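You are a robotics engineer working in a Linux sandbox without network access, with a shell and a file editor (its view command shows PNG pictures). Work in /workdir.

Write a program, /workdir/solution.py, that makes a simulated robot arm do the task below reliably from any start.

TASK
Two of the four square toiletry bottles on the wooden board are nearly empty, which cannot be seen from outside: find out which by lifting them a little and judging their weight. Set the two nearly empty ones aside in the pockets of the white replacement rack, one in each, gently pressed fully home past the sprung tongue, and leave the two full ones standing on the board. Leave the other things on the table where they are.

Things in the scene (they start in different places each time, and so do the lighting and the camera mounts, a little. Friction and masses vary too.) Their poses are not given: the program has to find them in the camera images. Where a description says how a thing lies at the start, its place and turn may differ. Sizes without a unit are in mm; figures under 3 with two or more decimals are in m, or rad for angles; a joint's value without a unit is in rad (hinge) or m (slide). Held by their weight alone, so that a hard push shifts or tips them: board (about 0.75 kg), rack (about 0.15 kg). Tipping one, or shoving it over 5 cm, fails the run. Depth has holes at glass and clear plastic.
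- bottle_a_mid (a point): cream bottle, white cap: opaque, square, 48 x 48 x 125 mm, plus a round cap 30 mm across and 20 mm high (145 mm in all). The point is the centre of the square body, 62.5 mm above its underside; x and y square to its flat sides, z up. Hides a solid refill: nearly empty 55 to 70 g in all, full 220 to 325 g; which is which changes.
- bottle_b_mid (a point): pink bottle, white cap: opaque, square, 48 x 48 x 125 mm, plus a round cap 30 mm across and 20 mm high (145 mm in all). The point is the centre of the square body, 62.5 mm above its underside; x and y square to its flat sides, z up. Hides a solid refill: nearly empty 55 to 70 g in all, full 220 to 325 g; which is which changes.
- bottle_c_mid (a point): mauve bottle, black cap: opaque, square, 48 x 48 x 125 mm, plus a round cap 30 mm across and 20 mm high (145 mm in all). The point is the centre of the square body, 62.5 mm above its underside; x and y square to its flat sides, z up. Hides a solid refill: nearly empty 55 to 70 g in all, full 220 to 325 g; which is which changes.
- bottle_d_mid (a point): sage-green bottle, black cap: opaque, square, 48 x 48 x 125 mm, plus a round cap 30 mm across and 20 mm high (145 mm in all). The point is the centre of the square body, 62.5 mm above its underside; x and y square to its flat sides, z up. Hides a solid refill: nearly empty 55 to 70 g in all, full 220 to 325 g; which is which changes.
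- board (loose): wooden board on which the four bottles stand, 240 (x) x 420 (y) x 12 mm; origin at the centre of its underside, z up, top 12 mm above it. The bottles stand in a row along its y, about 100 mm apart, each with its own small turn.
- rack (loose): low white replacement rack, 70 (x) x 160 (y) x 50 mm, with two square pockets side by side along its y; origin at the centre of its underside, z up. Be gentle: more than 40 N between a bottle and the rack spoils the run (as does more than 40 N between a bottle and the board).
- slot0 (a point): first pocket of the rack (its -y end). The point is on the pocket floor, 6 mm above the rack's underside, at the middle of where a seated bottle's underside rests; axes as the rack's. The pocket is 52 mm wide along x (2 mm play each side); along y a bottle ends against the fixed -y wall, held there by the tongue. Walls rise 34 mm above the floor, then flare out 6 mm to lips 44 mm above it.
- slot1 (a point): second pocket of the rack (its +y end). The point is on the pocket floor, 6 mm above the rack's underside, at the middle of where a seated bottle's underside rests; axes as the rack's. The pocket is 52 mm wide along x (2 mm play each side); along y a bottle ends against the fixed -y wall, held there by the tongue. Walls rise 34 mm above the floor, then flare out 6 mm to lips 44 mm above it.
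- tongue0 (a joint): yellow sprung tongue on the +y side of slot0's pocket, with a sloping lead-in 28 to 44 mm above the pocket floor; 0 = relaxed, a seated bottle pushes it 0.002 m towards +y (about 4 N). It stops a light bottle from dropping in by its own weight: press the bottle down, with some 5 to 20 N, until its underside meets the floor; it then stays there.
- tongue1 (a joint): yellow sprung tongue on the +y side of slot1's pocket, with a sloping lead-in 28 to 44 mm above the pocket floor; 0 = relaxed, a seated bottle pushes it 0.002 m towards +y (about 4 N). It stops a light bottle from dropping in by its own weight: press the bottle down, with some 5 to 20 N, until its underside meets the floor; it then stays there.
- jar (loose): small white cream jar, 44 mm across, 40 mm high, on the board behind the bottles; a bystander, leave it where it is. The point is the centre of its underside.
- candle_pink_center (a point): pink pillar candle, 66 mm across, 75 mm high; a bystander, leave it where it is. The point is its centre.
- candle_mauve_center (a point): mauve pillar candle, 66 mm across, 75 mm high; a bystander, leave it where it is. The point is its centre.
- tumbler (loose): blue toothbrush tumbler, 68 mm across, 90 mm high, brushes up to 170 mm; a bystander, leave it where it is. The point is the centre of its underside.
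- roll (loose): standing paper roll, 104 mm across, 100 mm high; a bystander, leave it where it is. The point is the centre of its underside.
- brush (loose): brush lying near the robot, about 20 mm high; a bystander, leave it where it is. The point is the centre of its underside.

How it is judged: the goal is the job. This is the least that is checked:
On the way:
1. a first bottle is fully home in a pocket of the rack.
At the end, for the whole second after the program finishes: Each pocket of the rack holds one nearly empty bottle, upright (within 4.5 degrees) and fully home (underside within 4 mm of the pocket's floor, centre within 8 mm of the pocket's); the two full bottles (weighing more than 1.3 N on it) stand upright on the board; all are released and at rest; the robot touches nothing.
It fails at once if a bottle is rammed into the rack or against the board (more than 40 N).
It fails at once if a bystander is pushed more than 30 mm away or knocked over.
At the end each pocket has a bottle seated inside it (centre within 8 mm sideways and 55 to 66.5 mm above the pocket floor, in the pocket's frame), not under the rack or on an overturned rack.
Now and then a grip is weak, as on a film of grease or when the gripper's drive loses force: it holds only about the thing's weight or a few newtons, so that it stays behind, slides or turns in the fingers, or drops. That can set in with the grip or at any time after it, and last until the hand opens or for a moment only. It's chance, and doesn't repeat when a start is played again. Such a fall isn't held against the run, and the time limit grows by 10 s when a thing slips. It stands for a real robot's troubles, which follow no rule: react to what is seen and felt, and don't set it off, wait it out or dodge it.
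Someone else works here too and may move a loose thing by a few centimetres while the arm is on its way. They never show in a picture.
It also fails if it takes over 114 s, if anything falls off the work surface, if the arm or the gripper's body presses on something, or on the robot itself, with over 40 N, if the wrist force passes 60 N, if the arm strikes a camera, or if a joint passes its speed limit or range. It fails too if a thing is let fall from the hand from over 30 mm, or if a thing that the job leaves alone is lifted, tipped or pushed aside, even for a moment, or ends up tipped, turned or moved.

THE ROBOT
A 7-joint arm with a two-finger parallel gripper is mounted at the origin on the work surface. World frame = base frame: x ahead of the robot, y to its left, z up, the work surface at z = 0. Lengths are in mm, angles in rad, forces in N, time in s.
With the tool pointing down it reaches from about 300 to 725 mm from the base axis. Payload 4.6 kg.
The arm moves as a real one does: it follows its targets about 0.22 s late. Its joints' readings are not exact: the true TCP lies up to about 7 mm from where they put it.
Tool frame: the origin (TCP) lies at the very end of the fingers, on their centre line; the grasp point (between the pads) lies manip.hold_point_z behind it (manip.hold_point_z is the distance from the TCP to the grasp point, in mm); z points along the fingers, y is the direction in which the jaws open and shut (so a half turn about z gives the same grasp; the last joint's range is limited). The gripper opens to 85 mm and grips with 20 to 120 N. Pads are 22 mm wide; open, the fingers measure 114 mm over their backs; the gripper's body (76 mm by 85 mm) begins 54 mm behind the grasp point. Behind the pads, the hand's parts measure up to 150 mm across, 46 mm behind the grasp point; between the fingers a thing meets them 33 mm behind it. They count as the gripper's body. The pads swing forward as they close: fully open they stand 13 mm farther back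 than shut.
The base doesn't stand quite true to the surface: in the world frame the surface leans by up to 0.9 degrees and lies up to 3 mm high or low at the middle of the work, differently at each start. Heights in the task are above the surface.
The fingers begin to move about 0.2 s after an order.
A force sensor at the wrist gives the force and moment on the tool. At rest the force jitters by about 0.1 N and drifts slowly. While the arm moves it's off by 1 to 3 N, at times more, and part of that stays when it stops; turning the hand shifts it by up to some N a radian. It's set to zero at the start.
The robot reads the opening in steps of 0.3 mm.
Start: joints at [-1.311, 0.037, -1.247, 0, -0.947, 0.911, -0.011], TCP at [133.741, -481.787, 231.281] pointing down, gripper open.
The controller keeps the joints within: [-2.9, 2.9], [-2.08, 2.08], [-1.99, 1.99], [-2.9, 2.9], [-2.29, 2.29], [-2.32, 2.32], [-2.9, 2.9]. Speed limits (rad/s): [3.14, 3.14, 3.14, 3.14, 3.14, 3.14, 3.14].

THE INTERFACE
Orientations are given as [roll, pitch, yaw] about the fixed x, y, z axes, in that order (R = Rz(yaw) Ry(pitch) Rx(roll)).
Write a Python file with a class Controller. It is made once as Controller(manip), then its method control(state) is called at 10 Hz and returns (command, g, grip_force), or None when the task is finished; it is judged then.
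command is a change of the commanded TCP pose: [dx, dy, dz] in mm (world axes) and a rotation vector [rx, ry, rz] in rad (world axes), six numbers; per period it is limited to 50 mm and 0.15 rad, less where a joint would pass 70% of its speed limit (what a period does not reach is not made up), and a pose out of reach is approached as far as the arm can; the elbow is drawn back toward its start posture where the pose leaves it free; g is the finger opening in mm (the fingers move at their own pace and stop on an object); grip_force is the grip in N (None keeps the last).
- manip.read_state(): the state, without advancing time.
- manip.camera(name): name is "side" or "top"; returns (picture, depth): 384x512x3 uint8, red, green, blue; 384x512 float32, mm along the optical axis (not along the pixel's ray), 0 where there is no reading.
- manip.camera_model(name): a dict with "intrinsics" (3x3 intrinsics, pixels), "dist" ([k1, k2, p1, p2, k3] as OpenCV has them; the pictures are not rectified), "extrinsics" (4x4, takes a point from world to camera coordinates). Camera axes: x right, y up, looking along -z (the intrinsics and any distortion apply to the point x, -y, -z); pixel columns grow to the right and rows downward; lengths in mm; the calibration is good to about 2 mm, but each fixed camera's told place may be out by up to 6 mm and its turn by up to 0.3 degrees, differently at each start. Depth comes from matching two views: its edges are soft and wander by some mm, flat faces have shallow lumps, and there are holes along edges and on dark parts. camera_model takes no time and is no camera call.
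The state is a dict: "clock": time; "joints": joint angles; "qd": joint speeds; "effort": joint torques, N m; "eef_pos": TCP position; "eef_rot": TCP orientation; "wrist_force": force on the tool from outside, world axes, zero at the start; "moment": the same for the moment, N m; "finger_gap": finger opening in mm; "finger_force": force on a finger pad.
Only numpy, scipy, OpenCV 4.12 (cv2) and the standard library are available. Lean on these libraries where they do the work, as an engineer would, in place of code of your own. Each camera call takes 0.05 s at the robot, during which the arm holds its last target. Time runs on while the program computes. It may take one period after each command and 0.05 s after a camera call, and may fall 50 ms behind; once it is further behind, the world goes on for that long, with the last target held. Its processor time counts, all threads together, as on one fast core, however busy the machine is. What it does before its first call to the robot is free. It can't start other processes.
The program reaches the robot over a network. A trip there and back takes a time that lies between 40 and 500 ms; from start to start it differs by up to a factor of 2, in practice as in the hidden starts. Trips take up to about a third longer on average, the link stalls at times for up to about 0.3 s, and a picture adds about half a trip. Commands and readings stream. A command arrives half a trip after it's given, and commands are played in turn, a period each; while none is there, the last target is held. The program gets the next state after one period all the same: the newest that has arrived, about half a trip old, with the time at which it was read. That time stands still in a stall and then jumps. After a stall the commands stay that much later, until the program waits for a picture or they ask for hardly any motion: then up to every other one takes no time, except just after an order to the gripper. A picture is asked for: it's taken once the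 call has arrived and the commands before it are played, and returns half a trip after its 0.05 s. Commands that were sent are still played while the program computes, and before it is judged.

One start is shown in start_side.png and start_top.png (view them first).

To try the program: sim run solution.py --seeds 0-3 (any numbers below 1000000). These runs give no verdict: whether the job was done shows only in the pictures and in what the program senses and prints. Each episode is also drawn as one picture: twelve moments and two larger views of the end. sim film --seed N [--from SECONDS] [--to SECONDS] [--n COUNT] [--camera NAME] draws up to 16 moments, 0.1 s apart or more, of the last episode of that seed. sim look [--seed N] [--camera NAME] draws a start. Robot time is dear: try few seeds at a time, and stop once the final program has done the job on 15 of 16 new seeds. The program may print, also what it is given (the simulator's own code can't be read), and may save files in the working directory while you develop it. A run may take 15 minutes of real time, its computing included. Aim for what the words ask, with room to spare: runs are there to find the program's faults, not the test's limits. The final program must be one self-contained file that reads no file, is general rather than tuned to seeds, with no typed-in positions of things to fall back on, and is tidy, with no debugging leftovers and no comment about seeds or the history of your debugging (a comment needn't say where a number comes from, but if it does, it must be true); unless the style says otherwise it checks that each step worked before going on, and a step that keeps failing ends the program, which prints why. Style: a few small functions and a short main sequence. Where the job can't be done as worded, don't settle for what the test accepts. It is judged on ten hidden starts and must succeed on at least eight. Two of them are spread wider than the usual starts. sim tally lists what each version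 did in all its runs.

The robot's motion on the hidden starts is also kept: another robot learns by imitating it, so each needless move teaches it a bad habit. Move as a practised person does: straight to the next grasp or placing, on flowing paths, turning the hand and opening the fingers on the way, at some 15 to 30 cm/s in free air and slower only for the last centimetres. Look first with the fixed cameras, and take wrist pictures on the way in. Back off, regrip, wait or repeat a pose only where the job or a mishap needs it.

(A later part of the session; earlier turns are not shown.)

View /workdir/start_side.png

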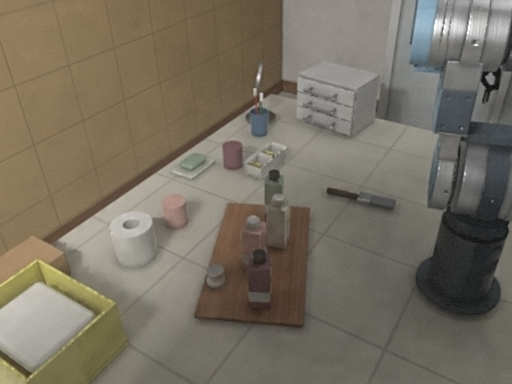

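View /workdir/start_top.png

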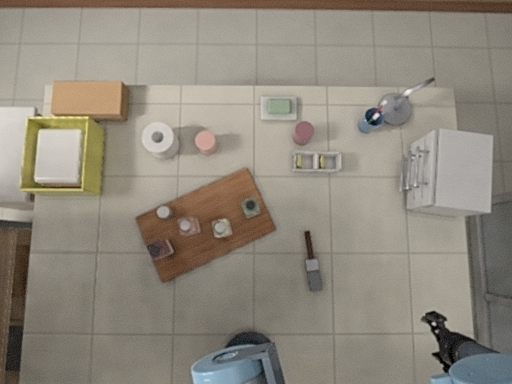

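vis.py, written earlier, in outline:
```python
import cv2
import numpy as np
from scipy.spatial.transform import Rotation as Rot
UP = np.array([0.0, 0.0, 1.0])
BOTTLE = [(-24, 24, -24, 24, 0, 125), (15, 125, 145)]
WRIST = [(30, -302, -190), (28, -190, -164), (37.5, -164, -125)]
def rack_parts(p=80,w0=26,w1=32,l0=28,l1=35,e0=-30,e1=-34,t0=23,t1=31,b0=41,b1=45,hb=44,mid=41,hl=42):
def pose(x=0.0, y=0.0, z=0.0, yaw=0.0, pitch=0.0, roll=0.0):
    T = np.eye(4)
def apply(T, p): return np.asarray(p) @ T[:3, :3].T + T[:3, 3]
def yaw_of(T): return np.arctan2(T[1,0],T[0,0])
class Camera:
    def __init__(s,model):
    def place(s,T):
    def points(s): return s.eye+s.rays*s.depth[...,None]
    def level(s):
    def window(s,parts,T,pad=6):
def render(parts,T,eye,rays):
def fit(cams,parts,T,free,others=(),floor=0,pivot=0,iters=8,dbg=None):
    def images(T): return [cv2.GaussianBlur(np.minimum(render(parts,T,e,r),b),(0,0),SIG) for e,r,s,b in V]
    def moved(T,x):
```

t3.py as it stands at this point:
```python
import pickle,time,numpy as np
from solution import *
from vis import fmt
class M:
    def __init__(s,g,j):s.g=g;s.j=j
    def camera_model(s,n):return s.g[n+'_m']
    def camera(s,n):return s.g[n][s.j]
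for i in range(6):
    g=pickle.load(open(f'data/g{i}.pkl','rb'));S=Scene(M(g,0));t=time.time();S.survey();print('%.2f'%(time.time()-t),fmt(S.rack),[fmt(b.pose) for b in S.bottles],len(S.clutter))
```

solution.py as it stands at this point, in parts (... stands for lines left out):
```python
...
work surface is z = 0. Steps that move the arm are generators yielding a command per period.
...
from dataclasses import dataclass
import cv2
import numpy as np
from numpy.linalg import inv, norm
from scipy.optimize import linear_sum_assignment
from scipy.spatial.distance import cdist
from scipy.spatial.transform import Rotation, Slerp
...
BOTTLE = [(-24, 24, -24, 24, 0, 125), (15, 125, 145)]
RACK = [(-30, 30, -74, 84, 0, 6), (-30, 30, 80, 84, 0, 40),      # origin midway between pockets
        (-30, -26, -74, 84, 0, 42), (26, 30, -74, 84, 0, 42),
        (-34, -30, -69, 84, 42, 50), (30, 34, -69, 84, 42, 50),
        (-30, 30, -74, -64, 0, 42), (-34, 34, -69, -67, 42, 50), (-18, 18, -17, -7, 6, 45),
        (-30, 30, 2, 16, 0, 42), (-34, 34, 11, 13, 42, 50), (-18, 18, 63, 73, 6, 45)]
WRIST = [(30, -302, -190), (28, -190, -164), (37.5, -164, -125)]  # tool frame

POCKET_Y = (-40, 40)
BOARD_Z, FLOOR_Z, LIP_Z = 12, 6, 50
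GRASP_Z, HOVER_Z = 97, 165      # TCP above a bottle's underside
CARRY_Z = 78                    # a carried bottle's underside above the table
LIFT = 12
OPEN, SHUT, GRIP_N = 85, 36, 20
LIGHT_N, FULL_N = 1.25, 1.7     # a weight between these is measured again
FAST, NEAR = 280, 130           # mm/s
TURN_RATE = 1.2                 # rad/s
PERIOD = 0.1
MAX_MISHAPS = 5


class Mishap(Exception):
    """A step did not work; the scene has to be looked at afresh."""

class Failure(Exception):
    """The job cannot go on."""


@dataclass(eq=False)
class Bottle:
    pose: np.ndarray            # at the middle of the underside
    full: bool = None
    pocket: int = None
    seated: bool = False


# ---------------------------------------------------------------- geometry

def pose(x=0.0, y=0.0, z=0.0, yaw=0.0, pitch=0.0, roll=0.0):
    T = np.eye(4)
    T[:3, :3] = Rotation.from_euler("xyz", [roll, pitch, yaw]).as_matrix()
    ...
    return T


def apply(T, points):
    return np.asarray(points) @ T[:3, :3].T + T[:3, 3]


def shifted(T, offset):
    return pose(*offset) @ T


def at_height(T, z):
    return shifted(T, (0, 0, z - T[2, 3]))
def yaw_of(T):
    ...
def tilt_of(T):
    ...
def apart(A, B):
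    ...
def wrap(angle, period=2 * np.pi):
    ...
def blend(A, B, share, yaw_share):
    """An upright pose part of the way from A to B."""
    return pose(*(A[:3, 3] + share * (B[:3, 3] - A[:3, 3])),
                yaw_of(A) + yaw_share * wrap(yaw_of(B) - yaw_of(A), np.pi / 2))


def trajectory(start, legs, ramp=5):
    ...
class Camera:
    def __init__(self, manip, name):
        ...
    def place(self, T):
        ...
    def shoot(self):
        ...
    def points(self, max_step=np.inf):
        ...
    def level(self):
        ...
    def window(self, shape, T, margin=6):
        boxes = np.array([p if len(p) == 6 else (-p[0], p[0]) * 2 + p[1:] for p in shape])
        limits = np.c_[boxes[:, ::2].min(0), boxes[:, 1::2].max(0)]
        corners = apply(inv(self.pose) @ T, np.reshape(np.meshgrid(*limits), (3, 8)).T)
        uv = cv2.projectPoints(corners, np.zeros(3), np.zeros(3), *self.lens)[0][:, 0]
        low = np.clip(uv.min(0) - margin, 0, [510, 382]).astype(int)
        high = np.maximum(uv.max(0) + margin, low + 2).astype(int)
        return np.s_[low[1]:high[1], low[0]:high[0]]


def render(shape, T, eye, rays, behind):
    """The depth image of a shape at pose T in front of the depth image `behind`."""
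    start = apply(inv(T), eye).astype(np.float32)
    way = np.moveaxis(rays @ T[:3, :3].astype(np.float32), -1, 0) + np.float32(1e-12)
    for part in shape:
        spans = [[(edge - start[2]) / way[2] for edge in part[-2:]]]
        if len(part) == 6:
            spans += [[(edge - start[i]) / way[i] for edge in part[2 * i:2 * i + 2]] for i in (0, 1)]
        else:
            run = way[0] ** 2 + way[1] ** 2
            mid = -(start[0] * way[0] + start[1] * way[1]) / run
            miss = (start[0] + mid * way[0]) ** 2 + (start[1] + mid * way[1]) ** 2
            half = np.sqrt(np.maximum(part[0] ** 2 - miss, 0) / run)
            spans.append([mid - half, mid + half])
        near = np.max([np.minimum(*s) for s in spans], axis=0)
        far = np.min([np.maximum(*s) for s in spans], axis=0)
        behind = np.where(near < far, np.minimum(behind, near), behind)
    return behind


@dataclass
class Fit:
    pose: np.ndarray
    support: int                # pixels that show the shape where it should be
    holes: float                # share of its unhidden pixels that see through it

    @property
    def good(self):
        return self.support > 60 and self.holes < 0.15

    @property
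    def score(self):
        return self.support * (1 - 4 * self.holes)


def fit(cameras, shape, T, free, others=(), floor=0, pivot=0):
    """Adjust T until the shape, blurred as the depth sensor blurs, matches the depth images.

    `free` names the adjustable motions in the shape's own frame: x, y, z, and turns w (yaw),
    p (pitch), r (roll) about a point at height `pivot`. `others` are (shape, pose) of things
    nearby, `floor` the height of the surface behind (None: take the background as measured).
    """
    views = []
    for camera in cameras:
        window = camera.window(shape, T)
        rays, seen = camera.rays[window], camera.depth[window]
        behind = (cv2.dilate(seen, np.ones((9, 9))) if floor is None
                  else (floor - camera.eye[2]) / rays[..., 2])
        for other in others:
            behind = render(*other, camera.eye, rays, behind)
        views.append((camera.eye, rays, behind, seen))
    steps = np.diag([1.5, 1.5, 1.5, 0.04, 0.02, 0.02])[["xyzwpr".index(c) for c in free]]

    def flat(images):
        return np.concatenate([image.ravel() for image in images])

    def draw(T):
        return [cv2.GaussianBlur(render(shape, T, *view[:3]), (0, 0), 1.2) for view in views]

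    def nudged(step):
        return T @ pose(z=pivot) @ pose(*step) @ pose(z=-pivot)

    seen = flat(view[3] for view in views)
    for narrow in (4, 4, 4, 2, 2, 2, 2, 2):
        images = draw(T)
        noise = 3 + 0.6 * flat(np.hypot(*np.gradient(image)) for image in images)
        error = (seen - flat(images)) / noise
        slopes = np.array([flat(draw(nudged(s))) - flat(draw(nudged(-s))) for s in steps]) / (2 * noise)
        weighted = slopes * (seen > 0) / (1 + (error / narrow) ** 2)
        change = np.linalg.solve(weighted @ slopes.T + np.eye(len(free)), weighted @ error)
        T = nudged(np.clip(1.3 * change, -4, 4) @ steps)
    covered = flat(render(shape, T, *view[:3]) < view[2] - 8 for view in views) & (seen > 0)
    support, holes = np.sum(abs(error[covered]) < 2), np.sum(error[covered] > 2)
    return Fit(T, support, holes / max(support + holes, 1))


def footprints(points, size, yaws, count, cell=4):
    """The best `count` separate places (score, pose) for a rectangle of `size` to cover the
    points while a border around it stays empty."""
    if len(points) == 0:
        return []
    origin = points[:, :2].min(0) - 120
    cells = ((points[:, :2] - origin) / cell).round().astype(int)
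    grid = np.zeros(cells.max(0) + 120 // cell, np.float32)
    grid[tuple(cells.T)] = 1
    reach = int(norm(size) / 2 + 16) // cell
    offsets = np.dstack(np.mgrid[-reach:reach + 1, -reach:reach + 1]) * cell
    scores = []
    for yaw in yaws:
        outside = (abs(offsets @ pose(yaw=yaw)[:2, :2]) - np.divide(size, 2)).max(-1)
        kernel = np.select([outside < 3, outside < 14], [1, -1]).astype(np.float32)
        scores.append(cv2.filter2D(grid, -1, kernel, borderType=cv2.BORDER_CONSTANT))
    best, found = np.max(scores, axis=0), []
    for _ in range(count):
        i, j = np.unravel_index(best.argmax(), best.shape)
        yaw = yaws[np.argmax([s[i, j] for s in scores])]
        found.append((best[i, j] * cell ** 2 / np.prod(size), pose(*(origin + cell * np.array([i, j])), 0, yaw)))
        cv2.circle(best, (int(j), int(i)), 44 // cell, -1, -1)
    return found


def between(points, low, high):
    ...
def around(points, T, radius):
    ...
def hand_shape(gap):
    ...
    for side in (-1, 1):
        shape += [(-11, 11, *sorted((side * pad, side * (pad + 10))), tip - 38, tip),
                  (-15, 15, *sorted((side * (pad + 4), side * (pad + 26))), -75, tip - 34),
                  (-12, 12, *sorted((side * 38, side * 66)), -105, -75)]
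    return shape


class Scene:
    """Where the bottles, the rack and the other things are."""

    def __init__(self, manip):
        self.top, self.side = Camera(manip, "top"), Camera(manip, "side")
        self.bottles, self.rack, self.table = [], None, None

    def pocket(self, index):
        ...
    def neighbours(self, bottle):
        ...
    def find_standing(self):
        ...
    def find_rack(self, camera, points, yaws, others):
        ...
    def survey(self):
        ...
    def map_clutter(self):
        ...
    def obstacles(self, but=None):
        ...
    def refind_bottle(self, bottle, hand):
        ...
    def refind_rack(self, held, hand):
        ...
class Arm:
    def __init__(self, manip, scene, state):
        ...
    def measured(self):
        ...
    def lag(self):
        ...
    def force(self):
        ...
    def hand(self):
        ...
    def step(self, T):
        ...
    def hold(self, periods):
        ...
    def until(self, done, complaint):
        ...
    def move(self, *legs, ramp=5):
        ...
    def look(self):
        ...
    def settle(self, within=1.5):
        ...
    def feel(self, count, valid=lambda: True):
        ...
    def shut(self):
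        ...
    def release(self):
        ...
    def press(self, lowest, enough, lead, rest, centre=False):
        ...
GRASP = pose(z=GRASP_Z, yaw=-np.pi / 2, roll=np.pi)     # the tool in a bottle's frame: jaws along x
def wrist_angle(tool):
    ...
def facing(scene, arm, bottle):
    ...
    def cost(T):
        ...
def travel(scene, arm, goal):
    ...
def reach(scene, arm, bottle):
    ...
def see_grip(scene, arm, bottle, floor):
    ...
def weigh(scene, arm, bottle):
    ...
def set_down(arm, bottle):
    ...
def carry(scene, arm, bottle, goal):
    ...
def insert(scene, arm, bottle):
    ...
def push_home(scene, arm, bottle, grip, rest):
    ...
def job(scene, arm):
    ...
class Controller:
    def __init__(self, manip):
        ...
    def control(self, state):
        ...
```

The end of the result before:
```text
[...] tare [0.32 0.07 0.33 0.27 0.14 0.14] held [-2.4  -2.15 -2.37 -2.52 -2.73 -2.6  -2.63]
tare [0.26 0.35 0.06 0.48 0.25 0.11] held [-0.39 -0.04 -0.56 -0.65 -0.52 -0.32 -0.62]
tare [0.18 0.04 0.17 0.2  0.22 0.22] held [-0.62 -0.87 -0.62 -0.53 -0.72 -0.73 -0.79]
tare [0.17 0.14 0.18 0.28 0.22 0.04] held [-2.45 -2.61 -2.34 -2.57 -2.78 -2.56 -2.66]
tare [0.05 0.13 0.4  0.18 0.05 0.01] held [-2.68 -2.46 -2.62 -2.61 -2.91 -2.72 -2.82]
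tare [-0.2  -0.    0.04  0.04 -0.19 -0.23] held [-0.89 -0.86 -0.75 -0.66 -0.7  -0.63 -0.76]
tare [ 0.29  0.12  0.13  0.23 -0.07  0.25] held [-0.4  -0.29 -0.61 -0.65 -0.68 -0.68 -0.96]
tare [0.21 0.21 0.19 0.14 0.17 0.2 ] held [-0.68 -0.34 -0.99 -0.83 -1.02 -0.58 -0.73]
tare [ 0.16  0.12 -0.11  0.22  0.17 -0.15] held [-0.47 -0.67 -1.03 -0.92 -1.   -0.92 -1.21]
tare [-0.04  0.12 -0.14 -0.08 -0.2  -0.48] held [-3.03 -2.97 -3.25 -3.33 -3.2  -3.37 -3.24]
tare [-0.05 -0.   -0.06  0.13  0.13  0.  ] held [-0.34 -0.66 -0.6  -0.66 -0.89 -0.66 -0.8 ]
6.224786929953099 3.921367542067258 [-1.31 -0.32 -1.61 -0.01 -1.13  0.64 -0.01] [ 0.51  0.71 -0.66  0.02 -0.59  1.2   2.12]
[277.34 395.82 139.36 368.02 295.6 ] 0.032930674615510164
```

```bash
cd /workdir; python3 - <<'E'
s=open('solution.py').read()
def rep(a,b):
    global s
    assert s.count(a)==1,a
    s=s.replace(a,b)
head=s[:s.index('class Scene:')]
s=head
rep('''LIGHT_N, FULL_N = 1.25, 1.7 ''','''LIGHT_N, FULL_N = 1.35, 1.7 ''')
rep('''OPEN, SHUT, GRIP_N = 85, 36, 20
''','''OPEN, SHUT = 85, 36             # finger openings
FIRM_N, SOFT_N = 40, 20         # grips: the soft one lets a bottle slide if it is pressed hard
''')
rep('''TURN_RATE = 1.2                 # rad/s
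''','''TURN_RATE = 1.0                 # rad/s
WRIST_LENGTH = 368              # from the TCP back to the last bending joint
''')
rep('''    full: bool = None
    pocket: int = None
    seated: bool = False
''','''    full: bool = False          # weighed and found full
    pocket: int = None          # the pocket it stands in
    seated: bool = False        # pressed home there

    @property
    def fallen(self):
        return tilt_of(self.pose) > 0.7
''')
rep('''    """An upright pose part of the way from A to B."""
    return pose(*(A[:3, 3] + share * (B[:3, 3] - A[:3, 3])),
                yaw_of(A) + yaw_share * wrap(yaw_of(B) - yaw_of(A), np.pi / 2))
''','''    """A, moved and turned part of the way to B."""
    return shifted(A, share * (B[:3, 3] - A[:3, 3])) @ pose(yaw=yaw_share * wrap(yaw_of(B) - yaw_of(A)))


def alike(A, B, distance, angle):
    return apart(A, B) < distance and abs(wrap(yaw_of(B) - yaw_of(A))) < angle


def plumb(tool):
    """The tool pose swung about its tip until it points straight down."""
    swing = Rotation.align_vectors([0, 0, -1], tool[:3, 2])[0]
    return pose(*tool[:3, 3], yaw_of(swing.as_matrix() @ tool[:3, :3]), roll=np.pi)


def wrist_angle(tool):
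    """The last joint's angle: exact when the tool points down, rough when it leans."""
    return wrap(np.arctan2(tool[1, 3], tool[0, 3]) - yaw_of(plumb(tool)))
''')
s+='''def grid(*axes):
    return np.reshape(np.meshgrid(*axes), (len(axes), -1)).T


class Scene:
    """Where the bottles, the rack and the other things are."""

    def __init__(self, manip):
        self.top, self.side = Camera(manip, "top"), Camera(manip, "side")
        self.top.shoot()
        self.side.shoot()
        self.top.level()
        self.table = self.side.level()
        poses = self.find_standing("xyzw", ())
        if len(poses) < 4:
            raise Failure(f"only {len(poses)} of the four bottles can be seen")
        shapes = [(BOTTLE, T) for T in poses]
        sideways = [fit([self.side], BOTTLE, T, "xyw", shapes[:i] + shapes[i + 1:], BOARD_Z).pose
                    for i, T in enumerate(poses)]
        shift = pose(*np.mean([S[:2, 3] - T[:2, 3] for S, T in zip(sideways, poses)], axis=0))
        self.top.place(shift @ self.top.pose)
        self.bottles = [Bottle(at_height(blend(shift @ T, S, 0.5, 0.35), BOARD_Z))
                        for S, T in zip(sideways, poses)]
        places = footprints(between(self.top.points(), 24, 58), (70, 160), np.arange(24) * np.pi / 24, 3)
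        self.rack = self.best_rack([T @ pose(yaw=flip) for _, T in places for flip in (0, np.pi)],
                                   [(BOTTLE, b.pose) for b in self.bottles])
        self.bottles.sort(key=lambda b: apart(b.pose, self.rack))
        self.map_clutter()

    def pocket(self, index):
        return self.rack @ pose(y=POCKET_Y[index], z=FLOOR_Z)

    def neighbours(self, bottle):
        return [(BOTTLE, b.pose) for b in self.bottles if b is not bottle] + [(RACK, self.rack)]

    def obstacles(self, but=None):
        """Points on everything except one bottle."""
        bottle = grid((-24, 0, 24), (-24, 0, 24), (0, 48, 96, 145))
        rack = grid((-35, 35), np.linspace(-75, 85, 9), LIP_Z)
        return np.vstack([self.clutter, apply(self.rack, rack)]
                         + [apply(b.pose, bottle) for b in self.bottles if b is not but])

    def unexplained(self, points, poses):
        """The points that are neither on the rack nor on bottles at these poses."""
        known = [apply(T, grid(0, 0, (20, 65, 110))) for T in poses + [self.pocket(0), self.pocket(1)]]
        return points[cdist(points[:, :2], np.vstack(known)[:, :2]).min(1) > 52]

    def map_clutter(self):
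        points = between(self.top.points(90), 24, 200)[::3]
        points = points[norm(points[:, :2], axis=1) > 260]
        self.clutter = self.unexplained(points, [b.pose for b in self.bottles])

    def best_rack(self, guesses, others):
        best = max((fit([self.top], RACK, T @ pose(y=-5), "xyw", others) for T in guesses), key=score)
        if not best.good:
            raise Failure("the rack cannot be seen")
        return best.pose

    def find_standing(self, free, others):
        """The poses of the standing bottles, from above."""
        places = footprints(between(self.top.points(), 105, 210), (48, 48), np.arange(-4, 4) * np.pi / 16, 7)
        fits = []
        for cover, T in places:
            if cover > 0.45:
                base = np.median(around(between(self.top.points(), 105, 210), T, 24)[:, 2]) - 132
                fits.append(fit([self.top], BOTTLE, at_height(T, base), free, others, FLOOR_Z, 125))
        fits = [f for f in fits if f.good and f.hidden < 0.15 and -10 < f.pose[2, 3] < 65]
        return [f.pose for f in sorted(fits, key=score, reverse=True)[:4]]

    def find_fallen(self, known):
        """The pose of a bottle that lies on its side, with its x axis level."""
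        points = self.unexplained(between(self.top.points(90), 32, 115), known)
        points = points[cdist(points, self.clutter).min(1) > 14]
        others = [(BOTTLE, T) for T in known] + [(RACK, self.rack)]
        fits = []
        for _, T in footprints(points, (48, 135), np.arange(18) * np.pi / 18, 2):
            axis = at_height(T, np.median(np.r_[around(points, T, 30)[:, 2], 48]) - 24)
            for flip in (0, np.pi):
                guess = axis @ pose(yaw=flip, roll=-np.pi / 2) @ pose(z=-68)
                for _ in range(2):
                    result = fit([self.top, self.side], BOTTLE, guess, "xyzpr", others, 0, 68)
                    guess = result.pose
                fits.append(result)
        fits = [f for f in fits if f.good and f.hidden < 0.4]
        if not fits:
            raise Mishap("a bottle cannot be found")
        return max(fits, key=score).pose

    def survey(self):
        """Find the bottles and the rack afresh; the arm must be out of the cameras' way."""
        self.top.shoot()
        self.side.shoot()
        poses = self.find_standing("xyzw", [(RACK, self.rack)])
        shapes = [(BOTTLE, T) for T in poses]
        self.rack = self.best_rack([self.rack @ pose(x, y + 5) for x, y in grid(*[(-22, 0, 22)] * 2)], shapes)
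        for i, T in enumerate(poses):
            others = shapes[:i] + shapes[i + 1:] + [(RACK, self.rack)]
            leaning = fit([self.top, self.side], BOTTLE, T, "xyzwpr", others, FLOOR_Z, 125).pose
            poses[i] = leaning if tilt_of(leaning) > 0.1 else at_height(T, (T[2, 3] + leaning[2, 3]) / 2)
        while len(poses) < 4:
            poses.append(self.find_fallen(poses))
        distances = [[min(apart(b.pose, T), 60) for T in poses] for b in self.bottles]
        for bottle, i in zip(self.bottles, linear_sum_assignment(distances)[1]):
            bottle.pose = poses[i]
            height = bottle.pose[2, 3] - FLOOR_Z
            inside = [k for k in (0, 1) if apart(bottle.pose, self.pocket(k)) < 15 and height < 26]
            bottle.pocket = inside[0] if inside and not bottle.fallen else None
            bottle.seated &= bottle.pocket is not None and height < 5
        self.map_clutter()

    def refind_bottle(self, bottle, hand):
        """Update a standing bottle from the side picture; return how far it has moved."""
        old, others = bottle.pose, self.neighbours(bottle) + [hand]
        base = old[2, 3]
        best = fit([self.side], BOTTLE, old, "xyw", others, min(base, BOARD_Z))
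        if best.good and alike(old, best.pose, 6, 0.25):
            bottle.pose = blend(old, best.pose, 0.5, 0.2)
            return 0
        shoulders = between(around(self.side.points(), old, 100), base + 105, base + 150)
        fits = [fit([self.side], BOTTLE, at_height(T, base) @ pose(yaw=turn), "xyw", others, min(base, BOARD_Z))
                for _, T in footprints(shoulders, (48, 48), [yaw_of(old)], 3) for turn in (-0.5, 0, 0.5)]
        fits = [f for f in fits + [best] if f.good and apart(f.pose, old) < 65]
        if not fits:
            raise Mishap("a bottle is no longer where it stood")
        nearest = min(fits, key=lambda f: apart(f.pose, old))
        bottle.pose = max((f for f in fits if apart(f.pose, nearest.pose) < 20), key=score).pose
        return apart(bottle.pose, old)

    def refind_rack(self, hand):
        """Update the rack and the bottles in it from the side picture; return how far it has moved."""
        old, seated = self.rack, [b for b in self.bottles if b.seated]
        others = [(BOTTLE, b.pose) for b in self.bottles if not b.seated] + [hand]
        shape = RACK + [(-24, 24, POCKET_Y[b.pocket] - 24, POCKET_Y[b.pocket] + 24, FLOOR_Z, FLOOR_Z + 125)
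                        for b in seated]
        best = fit([self.side], shape, old, "xyw", others)
        if best.good and alike(old, best.pose, 8, 0.07):
            self.rack = blend(old, best.pose, 0.6, 0.3)
        else:
            points = between(around(self.side.points(), old, 160), 24, 58)
            for _, T in footprints(points, (70, 160), yaw_of(old) + np.linspace(-0.4, 0.4, 9), 3):
                best = max(best, fit([self.side], shape, T @ pose(y=-5), "xyw", others), key=score)
            best = fit([self.side], shape, best.pose, "xyw", others)
            if not best.good:
                raise Mishap("the rack is no longer where it stood")
            self.rack = best.pose
        for bottle in seated:
            bottle.pose = self.pocket(bottle.pocket)
        return apart(self.rack, old)

    def flat_places(self):
        """Points of the table or the board where a bottle can be stood."""
        points, places = self.top.points(), []
        for x, y in grid(np.arange(280, 640, 40), np.arange(-400, 440, 40)):
            if 420 < np.hypot(x, y) < 620:
                heights = around(points, pose(x, y), 50)[:, 2]
                if len(heights) > 500 and heights.std() < 3.2 and heights.max() < 24:
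                    places.append((x, y, BOARD_Z if heights.mean() > BOARD_Z / 2 else 0))
        return places


# ---------------------------------------------------------------- the arm

class Arm:
    def __init__(self, manip, scene, state):
        self.manip, self.scene, self.state = manip, scene, state
        self.gap, self.grip_force = OPEN, FIRM_N
        self.bias = None            # where the side camera sees the hand, less where the joints put it
        self.target = self.home = self.measured
        self.held = None            # the bottle in the hand
        self.grip = None            # the tool's pose in that bottle's frame

    @property
    def measured(self):
        T = inv(self.scene.table) @ pose(*self.state["eef_pos"], *self.state["eef_rot"][::-1])
        return T if self.bias is None else shifted(T, self.bias)

    @property
    def force(self):
        return self.state["wrist_force"]

    @property
    def hand(self):
        return hand_shape(self.state["finger_gap"]), self.measured

    def step(self, T):
        axes = self.scene.table[:3, :3]
        turn = Rotation.from_matrix(T[:3, :3] @ self.target[:3, :3].T).as_rotvec()
        command = np.r_[axes @ (T[:3, 3] - self.target[:3, 3]), axes @ turn]
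        self.target = T
        yield command, self.gap, self.grip_force
        if self.gap == SHUT and self.state["finger_gap"] < 42:
            self.held, self.gap = None, OPEN
            raise Mishap("the bottle is not between the fingers")

    def hold(self, periods):
        for _ in range(periods):
            yield from self.step(self.target)

    def until(self, done, complaint):
        for _ in range(25):
            if done():
                return
            yield from self.hold(1)
        raise Mishap(complaint)

    def settle(self, within=1.5):
        yield from self.until(lambda: norm((self.measured - self.target)[:3, 3]) < within,
                              "the arm does not reach its target")

    def resync(self):
        """Stop, and take the place where the arm comes to rest as the target."""
        yield from self.hold(6)
        yield from self.until(lambda: abs(self.state["qd"]).max() < 0.02, "the arm does not stop")
        self.target = self.measured

    def move(self, *legs, ramp=5):
        start = self.force
        for T in trajectory(self.target, legs, ramp):
            yield from self.step(T)
            if norm(self.force - start) > 22:
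                yield from self.step(shifted(self.measured, (0, 0, 3)))
                raise Mishap("the hand ran into something")

    def look(self):
        """Come to rest, take a side picture and correct the hand's place by it."""
        yield from self.hold(3)
        self.scene.side.shoot()
        self.state = self.manip.read_state()
        wrist = fit([self.scene.side], WRIST, self.measured, "xyz", floor=None)
        change = wrist.pose[:3, 3] - self.measured[:3, 3]
        if wrist.good and norm(change) < 22:
            if self.bias is None:
                self.bias = np.zeros(3)
            else:
                change *= (0.7, 0.7, 0.4)       # the height is the noisiest part of the fit
            self.bias = self.bias + change
            self.target = shifted(self.target, change)

    def feel(self, count, valid=lambda: True):
        """The mean upward force over `count` readings, or over as many as are valid."""
        readings = {self.state["clock"]: self.force[2]}
        while len(readings) < count:
            yield from self.hold(1)
            if not valid():
                break
            readings[self.state["clock"]] = self.force[2]
        return np.mean(list(readings.values()))

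    def take(self, bottle):
        """Close on a bottle; return the upward force felt before the fingers touched it."""
        yield from self.settle()
        self.gap, self.grip_force = SHUT, FIRM_N
        empty = yield from self.feel(6, lambda: self.state["finger_gap"] > 68)
        yield from self.until(lambda: self.state["finger_gap"] < 54, "the fingers do not close on the bottle")
        self.held, self.grip = bottle, inv(bottle.pose) @ self.target
        return empty

    def release(self):
        self.held, self.gap = None, OPEN
        yield from self.step(at_height(self.target, max(self.target[2, 3], self.measured[2, 3] - 0.8)))
        yield from self.until(lambda: self.state["finger_gap"] > 56, "the fingers do not open")

    def press(self, expected, enough, overrun):
        """Lower the held bottle until it stays put under a force of `enough`; return whether it did.

        The target never leads the hand by much, which bounds the force however late the readings
        come. The lead shrinks near the `expected` height of the TCP and under load, and the hand
        gives way to sideways forces."""
        self.grip_force = SOFT_N
        rest, loaded = self.force, []
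        for _ in range(200):
            push, z, here = self.force - rest, self.target[2, 3], self.measured[2, 3]
            if push[2] < enough:
                loaded = []
            elif self.state["clock"] not in [clock for clock, _ in loaded]:
                loaded.append((self.state["clock"], here))
            if len(loaded) > (2 if enough > 5 else 0) and loaded[-3:][0][1] - here < 0.5:
                return True
            if z < expected - overrun:
                break
            lead = 1.7 if push[2] > 10 else np.clip(here - expected - 4, 1.7, 7)
            drop = min(z - (here - lead), lead / 4)
            drop = drop if push[2] > 18 else max(drop, 0)
            sideways = norm(push[:2])
            give = push[:2] / max(sideways, 1) * np.clip(0.08 * (sideways - 3), 0, 0.4)
            yield from self.step(shifted(self.target, (*give, -drop)))
        return False


# ---------------------------------------------------------------- planning

GRASP = pose(z=GRASP_Z, yaw=-np.pi / 2, roll=np.pi)     # the tool in a bottle's frame: jaws along x


def clearance(tools, gap, points, grip=None):
    """The least sideways room between the points and the hand (and a held bottle) over tool poses."""
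    probes = [((0, side * y, z), radius) for side in (-1, 1)
              for y, z, radius in ((gap / 2 + 6, -8, 13), (gap / 2 + 12, -55, 22))]
    probes += [((0, 0, -z), radius) for z, radius in ((130, 45), (210, 40), (290, 45), (WRIST_LENGTH, 80))]
    if grip is not None:
        probes.append((inv(grip)[:3, 3], 34))
    room = np.inf
    for local, radius in probes:
        centres = np.array([apply(T, local) for T in tools])
        lowest = centres[:, 2] - 10 - radius * np.array([norm(T[:2, 2]) for T in tools])
        high = points[points[:, 2] > lowest.min()]
        distances = cdist(centres[:, :2], high[:, :2])[high[:, 2] > lowest[:, None]]
        room = min(room, distances.min(initial=np.inf) - radius)
    return room


def facing(scene, arm, bottle):
    """The bottle's pose, turned by quarters so that the open fingers have room on its x sides."""
    points = scene.obstacles(bottle)

    def cost(T):
        angle = wrist_angle(T @ GRASP)
        return (max(0, 35 - clearance([T @ GRASP], OPEN, points)) / 8 + abs(angle - wrist_angle(arm.target))
                + abs(wrap(yaw_of(T) - yaw_of(scene.rack), np.pi)) + 100 * (abs(angle) > 2.8))
    return min((bottle.pose @ pose(yaw=k * np.pi / 2) for k in range(4)), key=cost)


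def over_pocket(scene, arm, index, height):
    """The tool pose that holds the bottle over a pocket, its underside at `height`."""
    tools = [at_height(scene.pocket(index), height) @ pose(yaw=flip) @ arm.grip for flip in (0, np.pi)]
    return min(tools, key=lambda T: abs(wrist_angle(T) - wrist_angle(arm.target)) + 100 * (abs(wrist_angle(T)) > 2.8))


def turning(start, legs):
    """The legs, with the hand's turn spread along them and kept within the last joint's range."""
    lengths = np.cumsum(norm(np.diff([start[:3, 3]] + [T[:3, 3] for T, _ in legs], axis=0), axis=1))
    first, last = wrist_angle(start), wrist_angle(legs[-1][0])
    spread = []
    for (T, speed), length in zip(legs[:-1], lengths):
        share = 0 if apart(T, start) < 1 else 1 if apart(T, legs[-1][0]) < 1 else length / lengths[-1]
        spread.append((T @ pose(yaw=first + share * (last - first) - wrist_angle(T)), speed))
    return spread + legs[-1:]


def standing_up(scene, arm, bottle):
    """Tool poses to grip a fallen bottle and to stand it up. The hand comes in leaning over the
    cap, so that after the quarter turn it leans the other way and stays clear of the table."""
    points = scene.obstacles(bottle)

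    def strain(tool, grip=None):
        wrist = norm(apply(tool, (0, 0, -WRIST_LENGTH))[:2])
        room = clearance([tool], OPEN, points, grip)
        return (max(0, 400 - wrist, wrist - 700) / 15 + max(0, 25 - room) / 4 + 100 * (room < 0)
                + 10 * max(0, abs(wrist_angle(tool)) - 1.9))

    grips = [(pose(y=-6, z=along, roll=-np.pi / 2 - lean) @ pose(yaw=flip), abs(lean - 0.75) + (100 - along) / 50)
             for along in (100, 75, 55) for lean in (0.45, 0.6, 0.75, 0.9) for flip in (-np.pi / 2, np.pi / 2)]
    grip = min(grips, key=lambda g: strain(bottle.pose @ g[0]) + g[1])[0]
    pick = bottle.pose @ grip
    places = sorted((p for p in scene.flat_places() if p[2] == BOARD_Z or not bottle.full),
                    key=lambda p: apart(pose(*p), pick))
    puts = [pose(*p, yaw) @ grip for p in places[:14] for yaw in np.arange(12) * np.pi / 6]
    put = min(puts, default=None,
              key=lambda T: strain(T, grip) + abs(wrist_angle(T) - wrist_angle(pick)) + apart(T, pick) / 150)
    if put is None or strain(pick) >= 100 or strain(put, grip) >= 100:
        raise Failure("there is no room to stand the fallen bottle up")
    return pick, put


# ---------------------------------------------------------------- the job

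def travel(scene, arm, goal):
    """Take the empty hand to a pose, over whatever stands in the way."""
    start, points = arm.target, scene.obstacles()
    line = np.linspace(start[:2, 3], goal[:2, 3], 20)
    clear = points[cdist(points[:, :2], line).min(1) < 80, 2].max(initial=0) + 20
    legs = [(at_height(start, clear), 1.5 * NEAR)] if start[2, 3] < clear - 8 else []
    if goal[2, 3] < clear - 8:
        legs.append((at_height(goal, clear), FAST))
    yield from arm.move(*turning(start, legs + [(goal, FAST)]))


def carry(scene, arm, goal):
    """Take the held bottle to `goal`: straight, round the taller things, or else over them."""
    start, points = arm.target, scene.obstacles(arm.held)
    up, length = at_height(start, goal[2, 3]), max(apart(goal, start), 1)
    way = (goal[:3, 3] - up[:3, 3]) / length
    across = np.cross(way, [0, 0, 1])
    routes = [[(shifted(up, min(50, length / 3) * way), 1.5 * NEAR)], [(up, 1.5 * NEAR)]]
    routes += [[(shifted(up, side * across + ahead * way), 1.5 * NEAR),
                (shifted(goal, side * across / 2 - min(100, length / 2) * way), FAST)]
               for side in (30, -30, 60, -60, 90, -90, 120, -120, 150) for ahead in (50, 0)]
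    needed = min(22, clearance([start, goal], 48, points, arm.grip) - 4)
    for legs in routes:
        path = trajectory(start, turning(start, legs + [(goal, FAST)]))
        radii = norm(path[:, :2, 3], axis=1)
        if 300 < radii.min() and radii.max() < 725 and clearance(path, 48, points, arm.grip) >= needed:
            break
    else:
        legs = [(at_height(T, 200 + GRASP_Z), FAST) for T in (start, goal)]
    yield from arm.move(*turning(start, legs + [(goal, FAST)]))


def reach(scene, arm, bottle):
    """Bring the open fingers round a standing bottle, making sure of its place from just above."""
    for _ in range(3):
        yield from travel(scene, arm, facing(scene, arm, bottle) @ pose(z=HOVER_Z - GRASP_Z) @ GRASP)
        yield from arm.look()
        if scene.refind_bottle(bottle, arm.hand) < 10:
            break
    else:
        raise Mishap("the bottle does not stay in place")
    bottle.pose = facing(scene, arm, bottle)
    yield from arm.move((bottle.pose @ pose(z=45) @ GRASP, NEAR), (bottle.pose @ GRASP, 0.7 * NEAR), ramp=4)


def see_grip(scene, arm, floor):
    """Check the held bottle in the side picture; return how far down the fingers it seems to have slid."""
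    others = scene.neighbours(arm.held) + [arm.hand]
    best = max((fit([scene.side], BOTTLE, arm.measured @ inv(GRASP) @ pose(z=-slide), "yzr", others, floor, GRASP_Z)
                for slide in (0, 14)), key=score)
    if not best.good:
        raise Mishap("the bottle cannot be seen in the hand")
    seen = inv(best.pose) @ arm.measured
    slip = seen @ inv(arm.grip)
    if norm(slip[:3, 3]) > 9 or tilt_of(slip) > 0.1:
        arm.grip = seen
    return seen[2, 3] - GRASP_Z


def set_down(arm, expected):
    if not (yield from arm.press(expected, 1.5, 25)):
        raise Mishap("there is no surface under the bottle")
    yield from arm.release()


def weigh(scene, arm, bottle):
    """Lift the bottle a little; keep it in the hand if it is light, put it back if it is full."""
    level = arm.target[2, 3]
    for _ in range(3):
        empty = yield from arm.take(bottle)
        yield from arm.move((at_height(arm.target, level + LIFT), 50), ramp=3)
        yield from arm.settle()
        weight = empty - (yield from arm.feel(5))
        scene.side.shoot()
        slide = see_grip(scene, arm, BOARD_Z)
        print(f"weight {weight:.2f} N, slide {slide:.0f} mm")
        if 0.2 < weight < LIGHT_N and slide < 0.6 * LIFT:
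            return
        yield from set_down(arm, level - 2 + max(slide, 0))
        if weight > FULL_N:
            bottle.full = True
            return
        yield from arm.move((bottle.pose @ GRASP, 50), ramp=3)
    raise Mishap("the bottle's weight stays unclear")


def push_home(scene, arm, index, slide=0):
    """Press the held bottle down to the pocket's floor and let go; False if it stops at the lips."""
    bottle, home = arm.held, over_pocket(scene, arm, index, FLOOR_Z)[2, 3]
    stopped = yield from arm.press(max(home, FLOOR_Z + GRASP_Z + slide), 10, 36)
    if arm.measured[2, 3] > home + 27:
        return False
    print(f"pressed to {arm.measured[2, 3] - home:.1f} mm")
    yield from arm.release()
    bottle.pose, bottle.pocket, bottle.seated = scene.pocket(index), index, stopped
    if not stopped:
        raise Mishap("the bottle did not meet the pocket's floor")
    return True


def insert(scene, arm):
    """Carry the held bottle to a free pocket and press it home."""
    index = min({0, 1} - {b.pocket for b in scene.bottles})
    origin = arm.held.pose
    yield from carry(scene, arm, over_pocket(scene, arm, index, CARRY_Z))
    for _ in range(4):
        yield from arm.look()
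        slide = see_grip(scene, arm, None)
        arm.held.pose = arm.measured @ inv(arm.grip)
        try:
            lined_up = scene.refind_rack(arm.hand) < 10 and tilt_of(arm.held.pose) < 0.1
        finally:
            arm.held.pose = origin
        if lined_up:
            entry = LIP_Z + 4 + max(0, GRASP_Z + slide - arm.grip[2, 3])
            yield from arm.move((over_pocket(scene, arm, index, entry), 70), ramp=3)
            if (yield from push_home(scene, arm, index, slide)):
                return
            print("the bottle caught on the rack")
        yield from arm.move((over_pocket(scene, arm, index, CARRY_Z), NEAR))
    raise Mishap("the bottle does not go into the pocket")


def stand_up(scene, arm, bottle):
    pick, put = standing_up(scene, arm, bottle)
    height = scene.obstacles()[:, 2].max() + 70
    yield from travel(scene, arm, at_height(plumb(pick), height))
    yield from arm.move((at_height(pick @ pose(z=-70), height - 40), FAST), (pick @ pose(z=-70), FAST))
    yield from arm.resync()
    yield from arm.move((pick @ pose(z=-65), NEAR), (pick, 0.6 * NEAR))
    yield from arm.take(bottle)
    yield from arm.move((shifted(pick, (0, 0, 90)), NEAR), (at_height(plumb(pick), height), FAST),
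                        (at_height(put, height), FAST), (shifted(put, (0, 0, 40)), NEAR))
    bottle.pose = put @ inv(arm.grip)
    yield from arm.resync()
    yield from arm.move((shifted(put, (0, 0, 20)), 60))
    yield from set_down(arm, put[2, 3] + 3)
    yield from arm.move((arm.target @ pose(z=-75), NEAR), (at_height(plumb(put), put[2, 3] + 110), NEAR))
    yield from arm.resync()


def recover(scene, arm):
    """Put back a bottle that is still held, clear the cameras' view and find everything afresh."""
    yield from arm.resync()
    if arm.held and not arm.held.fallen:
        place = arm.held.pose @ arm.grip
        if apart(place, arm.target) > 15:
            yield from carry(scene, arm, shifted(place, (0, 0, CARRY_Z)))
            yield from arm.move((shifted(place, (0, 0, 25)), NEAR))
        yield from arm.press(place[2, 3] + 5, 1.5, 30)
    elif arm.held:
        yield from arm.press(40, 1.5, 25)
    yield from arm.release()
    yield from arm.move((shifted(arm.target, (0, 0, 70)), NEAR),
                        (at_height(plumb(arm.target), max(240, arm.target[2, 3] + 80)), FAST))
    yield from travel(scene, arm, arm.home)
    scene.survey()


def check(scene, arm):
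    """Lift the hand clear and make sure that every bottle stands where it should."""
    yield from arm.move((shifted(arm.target, (0, 0, 90)), 1.5 * NEAR))
    yield from arm.look()
    scene.refind_rack(arm.hand)
    for bottle in scene.bottles:
        if bottle.seated:
            seen = fit([scene.side], BOTTLE, bottle.pose, "xyz", scene.neighbours(bottle) + [arm.hand])
            print("check", seen.pose[:3, 3] - bottle.pose[:3, 3], seen)
            if not seen.good or seen.pose[2, 3] > FLOOR_Z + 8:
                bottle.seated = False
                raise Mishap("a bottle is not home")
        else:
            scene.refind_bottle(bottle, arm.hand)


def sort_bottles(scene, arm):
    for bottle in scene.bottles:
        if bottle.fallen:
            yield from stand_up(scene, arm, bottle)
    for bottle in scene.bottles:
        if bottle.pocket is not None and not bottle.seated:
            yield from reach(scene, arm, bottle)
            yield from arm.take(bottle)
            yield from push_home(scene, arm, bottle.pocket)
    for bottle in scene.bottles:
        if not bottle.full and bottle.pocket is None and sum(b.seated for b in scene.bottles) < 2:
            yield from reach(scene, arm, bottle)
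            yield from weigh(scene, arm, bottle)
            if arm.held:
                yield from insert(scene, arm)
    if sum(b.seated for b in scene.bottles) < 2:
        for bottle in scene.bottles:
            bottle.full = False
        raise Mishap("two light bottles were not found")
    yield from check(scene, arm)


def job(scene, arm):
    for attempt in range(1 + MAX_MISHAPS):
        try:
            if attempt:
                yield from recover(scene, arm)
            yield from sort_bottles(scene, arm)
            print("Done: both light bottles are home.")
            return
        except Mishap as mishap:
            print(f"At {arm.state['clock']:.0f} s: {mishap}.")
    raise Failure("too many steps went wrong")


class Controller:
    def __init__(self, manip):
        self.manip, self.arm, self.steps = manip, None, None

    def control(self, state):
        try:
            if self.arm is None:
                scene = Scene(self.manip)
                self.arm = Arm(self.manip, scene, state)
                self.steps = job(scene, self.arm)
            self.arm.state = state
            return next(self.steps, None)
        except Failure as reason:
            print(f"Stopped: {reason}.")
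            return None
'''
rep('''    holes: float                # share of its unhidden pixels that see through it
''','''    holes: float                # share of its unhidden pixels that see through it
    hidden: float               # share of its pixels that show something nearer
''')
rep('''    @property
    def score(self):
        return self.support * (1 - 4 * self.holes)
''','''
def score(result):
    return result.support * (1 - 4 * result.holes)
''')
rep('''holes / max(support + holes, 1))''','''holes / max(support + holes, 1), 1 - (support + holes) / max(covered.sum(), 1))''')
g='''def grid(*axes):
    return np.reshape(np.meshgrid(*axes), (len(axes), -1)).T


'''
rep(g,'');rep('def shifted(',g+'def shifted(')
rep('np.reshape(np.meshgrid(*limits), (3, 8)).T','grid(*limits)')
rep('''        grid = np.zeros''' if 0 else '''    grid = np.zeros(cells.max(0) + 120 // cell, np.float32)
    grid[tuple(cells.T)] = 1''','''    filled = np.zeros(cells.max(0) + 120 // cell, np.float32)
    filled[tuple(cells.T)] = 1''')
rep('cv2.filter2D(grid,','cv2.filter2D(filled,')
open('solution.py','w').write(s)
E
cat > t3.py <<'E'
import pickle,time,numpy as np,sys,types
from solution import *
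from vis import fmt
np.set_printoptions(precision=2,suppress=True,linewidth=200)
class M:
    def __init__(s,g,j):s.g=g;s.j=j
    def camera_model(s,n):return s.g[n+'_m']
    def camera(s,n):return s.g[n][s.j]
def fk(q):
    T=pose(z=295.6,yaw=q[0])@pose(pitch=q[1])@pose(z=277.3)@pose(pitch=-q[2])@pose(z=395.8)@pose(yaw=q[3]);J5=T[:3,3]
    T=T@pose(pitch=-q[4])@pose(z=139.4)@pose(pitch=q[5]);J6=T[:3,3]
    return T@pose(z=368,yaw=q[6]+np.pi),J5,J6
q0=np.array([-1.311,0.037,-1.247,0,-0.947,0.911,-0.011]);LIM=np.array([2.9,2.08,1.99,2.9,2.29,2.32,2.9])
def err(A,B): return np.r_[(B[:3,3]-A[:3,3])/300,Rotation.from_matrix(B[:3,:3]@A[:3,:3].T).as_rotvec()]
def ik(q,T):
    for _ in range(2):
        A=fk(q)[0];J=np.array([err(A,fk(q+1e-4*e)[0])/1e-4 for e in np.eye(7)]).T
        P=J.T@np.linalg.inv(J@J.T+1e-4*np.eye(6));q=np.clip(q+P@err(A,T)+(np.eye(7)-P@J)@(q0-q)*.05,-LIM,LIM)
    return q
print(fmt(fk(q0)[0]))
rng=np.random.default_rng(0)
for i in range(6):
    g=pickle.load(open(f'data/g{i}.pkl','rb'));m=M(g,0);t=time.time();S=Scene(m);print('%.2f'%(time.time()-t),fmt(S.rack),len(S.clutter))
    old=[b.pose for b in S.bottles];m.j=1;t=time.time();S.survey();print(' resurvey %.2f'%(time.time()-t),fmt(S.rack),[(b.pose-o)[:3,3] for b,o in zip(S.bottles,old)],[round(tilt_of(b.pose),2) for b in S.bottles]);t=time.time();fp=S.flat_places();print(len(fp),sum(p[2]>0 for p in fp),time.time()-t)
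    for k in range(4):
        b=S.bottles[0];c=old[0][:2,3]+(S.rack[:2,3]-old[0][:2,3])*rng.uniform(0,.6)+rng.normal(0,40,2)
        b.pose=pose(*c,24,rng.uniform(-3,3),roll=-np.pi/2)@pose(z=-68);t=time.time()
        try: pick,put=standing_up(S,None,b)
        except Failure as e: print('   ',e);continue
        t=time.time()-t;h=240
        path=trajectory(fk(q0)[0],[(at_height(plumb(pick),h),280),(at_height(pick@pose(z=-70),h-40),280),(pick@pose(z=-70),280),(pick,80),(shifted(pick,(0,0,90)),130),(at_height(plumb(pick),h),280),(at_height(put,h),280),(put,130),(put@pose(z=-75),130),(at_height(plumb(put),put[2,3]+110),130)])
        Q=[q0]
        for T in path:Q.append(ik(Q[-1],T))
        Q=np.array(Q);E=max(norm(err(fk(q)[0],T)) for q,T in zip(Q[1:],path))
        print('   %.2f'%t,c.round(),'lean %.2f %.2f'%(np.pi-tilt_of(pick),np.pi-tilt_of(put)),'lim',(abs(Q)/LIM).max(0),'v %.1f'%(abs(np.diff(Q,axis=0)).max()*10),'err %.3f'%E,'j6 r',np.array([f([norm(fk(q)[2][:2]) for q in Q]) for f in(min,max)]).round(),'cap dir',(inv(inv(b.pose)@pick)@[0,0,1,0])[:3])
E
OMP_NUM_THREADS=1 python3 t3.py
```

```text
(128.4 -483.1 231.2 | -180.0 0.0 -74.5)
0.58 (623.9 -204.1 0.0 | 0.0 0.0 8.7) 1193
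 resurvey 0.59 (624.2 -204.1 0.0 | 0.0 0.0 8.7) [array([-0.34, -0.93,  0.27]), array([0.88, 1.42, 0.62]), array([ 1.35, -0.37, -0.42]), array([ 0.07, -0.02,  0.5 ])] [np.float64(0.0), np.float64(0.0), np.float64(0.0), np.float64(0.0)]
42 2 0.2083277702331543
   0.32 [525. -44.] lean 0.60 0.97 lim [0.45 0.33 0.82 0.29 0.46 0.56 0.75] v 1.1 err 0.000 j6 r [431. 670.] cap dir [ 0.83 -0.   -0.56]
   0.29 [561. -40.] lean 0.45 1.12 lim [0.45 0.47 1.   0.29 0.46 0.7  0.44] v 1.8 err 0.093 j6 r [368. 712.] cap dir [-0.9  -0.   -0.43]
   0.53 [471. -82.] lean 0.60 0.97 lim [0.45 0.26 0.82 0.3  0.47 0.52 0.75] v 1.1 err 0.000 j6 r [425. 627.] cap dir [ 0.83 -0.   -0.56]
   0.46 [ 542. -148.] lean 0.45 1.12 lim [0.47 0.44 1.   0.38 0.47 0.72 0.79] v 1.8 err 0.156 j6 r [372. 738.] cap dir [ 0.9  -0.   -0.43]
0.91 (509.1 -190.4 0.0 | 0.0 0.0 -4.9) 1198
 resurvey 1.12 (509.7 -190.4 0.0 | 0.0 0.0 -5.2) [array([-0.71, -0.62, -1.  ]), array([ 0.28,  0.32, -0.72]), array([-0.11,  0.22, -0.6 ]), array([ 0.71, -0.17, -1.04])] [np.float64(0.0), np.float64(0.0), np.float64(0.0), np.float64(0.0)]
23 0 0.28765130043029785
   0.51 [476. -71.] lean 0.75 0.82 lim [0.45 0.33 0.74 0.28 0.48 0.59 0.66] v 1.1 err 0.000 j6 r [406. 663.] cap dir [ 0.73 -0.   -0.68]
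   0.51 [522.  -7.] lean 0.45 1.12 lim [0.47 0.41 1.   0.3  0.47 0.55 0.51] v 1.5 err 0.000 j6 r [399. 653.] cap dir [-0.9  -0.   -0.43]
   0.47 [486. -85.] lean 0.60 0.97 lim [0.45 0.23 0.76 0.28 0.47 0.46 0.77] v 1.0 err 0.000 j6 r [426. 581.] cap dir [ 0.83 -0.   -0.56]
   0.52 [ 493. -105.] lean 0.60 0.97 lim [0.54 0.28 0.93 0.31 0.46 0.55 0.76] v 1.4 err 0.000 j6 r [424. 643.] cap dir [ 0.83 -0.   -0.56]
0.95 (592.5 -248.6 0.0 | 0.0 0.0 0.1) 955
 resurvey 1.03 (592.5 -249.1 0.0 | 0.0 0.0 0.4) [array([-0.45, -0.12,  0.15]), array([-0.47, -0.17,  0.16]), array([-0.3 ,  0.61,  1.4 ]), array([ 0.52,  1.31, -1.33])] [np.float64(0.0), np.float64(0.0), np.float64(0.0), np.float64(0.0)]
67 0 0.2750437259674072
   0.52 [695.  42.] lean 0.45 1.12 lim [1. 1. 1. 1. 1. 1. 1.] v 58.0 err 5.130 j6 r [ 54. 797.] cap dir [ 0.9  -0.   -0.43]
   0.50 [650.   0.] lean 0.45 1.12 lim [0.45 0.64 0.94 0.35 0.45 0.92 0.79] v 3.3 err 0.051 j6 r [442. 790.] cap dir [ 0.9  -0.   -0.43]
   0.49 [711.   7.] lean 0.45 1.12 lim [0.45 1.   1.   0.53 1.   1.   0.46] v 23.6 err 2.270 j6 r [270. 806.] cap dir [ 0.9  -0.   -0.43]
   0.48 [647.  44.] lean 0.75 0.82 lim [0.45 0.47 0.85 0.28 0.46 0.7  0.6 ] v 1.4 err 0.000 j6 r [435. 733.] cap dir [-0.73 -0.   -0.68]
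0.67 (450.4 -309.4 0.0 | 0.0 0.0 9.0) 1178
 resurvey 0.60 (450.3 -308.9 0.0 | 0.0 0.0 8.7) [array([-0.62, -0.36, -0.06]), array([-1.11,  0.8 ,  0.34]), array([-1.19,  0.36, -0.52]), array([ 0.68,  0.69, -0.99])] [np.float64(0.0), np.float64(0.0), np.float64(0.0), np.float64(0.0)]
46 0 0.19389605522155762
   0.30 [641.  33.] lean 0.45 1.12 lim [0.45 0.77 1.   0.38 0.55 1.   0.76] v 23.1 err 1.383 j6 r [433. 808.] cap dir [ 0.9  -0.   -0.43]
   0.31 [ 545. -197.] lean 0.45 1.12 lim [0.45 0.48 1.   0.41 0.44 0.76 0.77] v 1.9 err 0.222 j6 r [401. 754.] cap dir [ 0.9  -0.   -0.43]
   0.32 [ 584. -104.] lean 0.45 1.12 lim [0.45 0.41 0.99 0.41 0.44 0.66 0.74] v 1.4 err 0.000 j6 r [456. 727.] cap dir [ 0.9  -0.   -0.43]
   0.30 [513.  22.] lean 0.75 0.82 lim [0.45 0.28 0.92 0.25 0.5  0.55 0.71] v 1.2 err 0.000 j6 r [381. 630.] cap dir [-0.73 -0.   -0.68]
0.50 (523.4 -308.0 0.0 | 0.0 0.0 -8.9) 1257
 resurvey 0.80 (522.1 -307.9 0.0 | 0.0 0.0 -8.9) [array([ 0.87, -0.14, -1.08]), array([-0.12, -0.48, -1.79]), array([-0.3 ,  0.52, -0.61]), array([-0.64,  0.  , -1.61])] [np.float64(0.0), np.float64(0.0), np.float64(0.0), np.float64(0.0)]
39 2 0.28145766258239746
   0.47 [499. -85.] lean 0.75 0.82 lim [0.45 0.17 0.84 0.25 0.46 0.44 0.74] v 1.1 err 0.000 j6 r [427. 560.] cap dir [ 0.73 -0.   -0.68]
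   0.42 [ 421. -154.] lean 0.75 0.82 lim [0.45 0.17 0.87 0.25 0.47 0.44 0.74] v 1.2 err 0.000 j6 r [420. 560.] cap dir [ 0.73 -0.   -0.68]
   0.51 [486. -92.] lean 0.75 0.82 lim [0.45 0.25 0.74 0.25 0.46 0.48 0.74] v 1.0 err 0.000 j6 r [430. 599.] cap dir [ 0.73 -0.   -0.68]
   0.48 [ 553. -222.] lean 0.60 0.97 lim [0.45 0.26 0.76 0.32 0.43 0.47 0.69] v 1.0 err 0.000 j6 r [471. 610.] cap dir [ 0.83 -0.   -0.56]
0.66 (620.7 -150.6 0.0 | 0.0 0.0 -5.2) 1271
 resurvey 0.58 (620.0 -150.7 0.0 | 0.0 0.0 -6.3) [array([-0.08, -0.87, -0.73]), array([ 0.34, -0.97, -0.26]), array([ 1.03,  0.68, -0.24]), array([-0.07, -0.31, -3.04])] [np.float64(0.0), np.float64(0.0), np.float64(0.0), np.float64(0.0)]
39 2 0.21095037460327148
   0.46 [497. -28.] lean 0.45 1.12 lim [0.45 0.44 1.   0.3  0.48 0.6  0.48] v 1.7 err 0.280 j6 r [323. 675.] cap dir [-0.9  -0.   -0.43]
   0.47 [563. -11.] lean 0.45 1.12 lim [0.45 0.43 1.   0.31 0.47 0.61 0.51] v 1.8 err 0.085 j6 r [371. 676.] cap dir [-0.9  -0.   -0.43]
   0.47 [624. -72.] lean 0.60 0.97 lim [0.45 0.47 0.91 0.26 0.45 0.7  0.5 ] v 1.4 err 0.000 j6 r [453. 737.] cap dir [-0.83 -0.   -0.56]
   0.48 [532. -57.] lean 0.60 0.97 lim [0.45 0.47 0.75 0.27 0.46 0.64 0.78] v 1.1 err 0.000 j6 r [432. 727.] cap dir [ 0.83 -0.   -0.56]
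```

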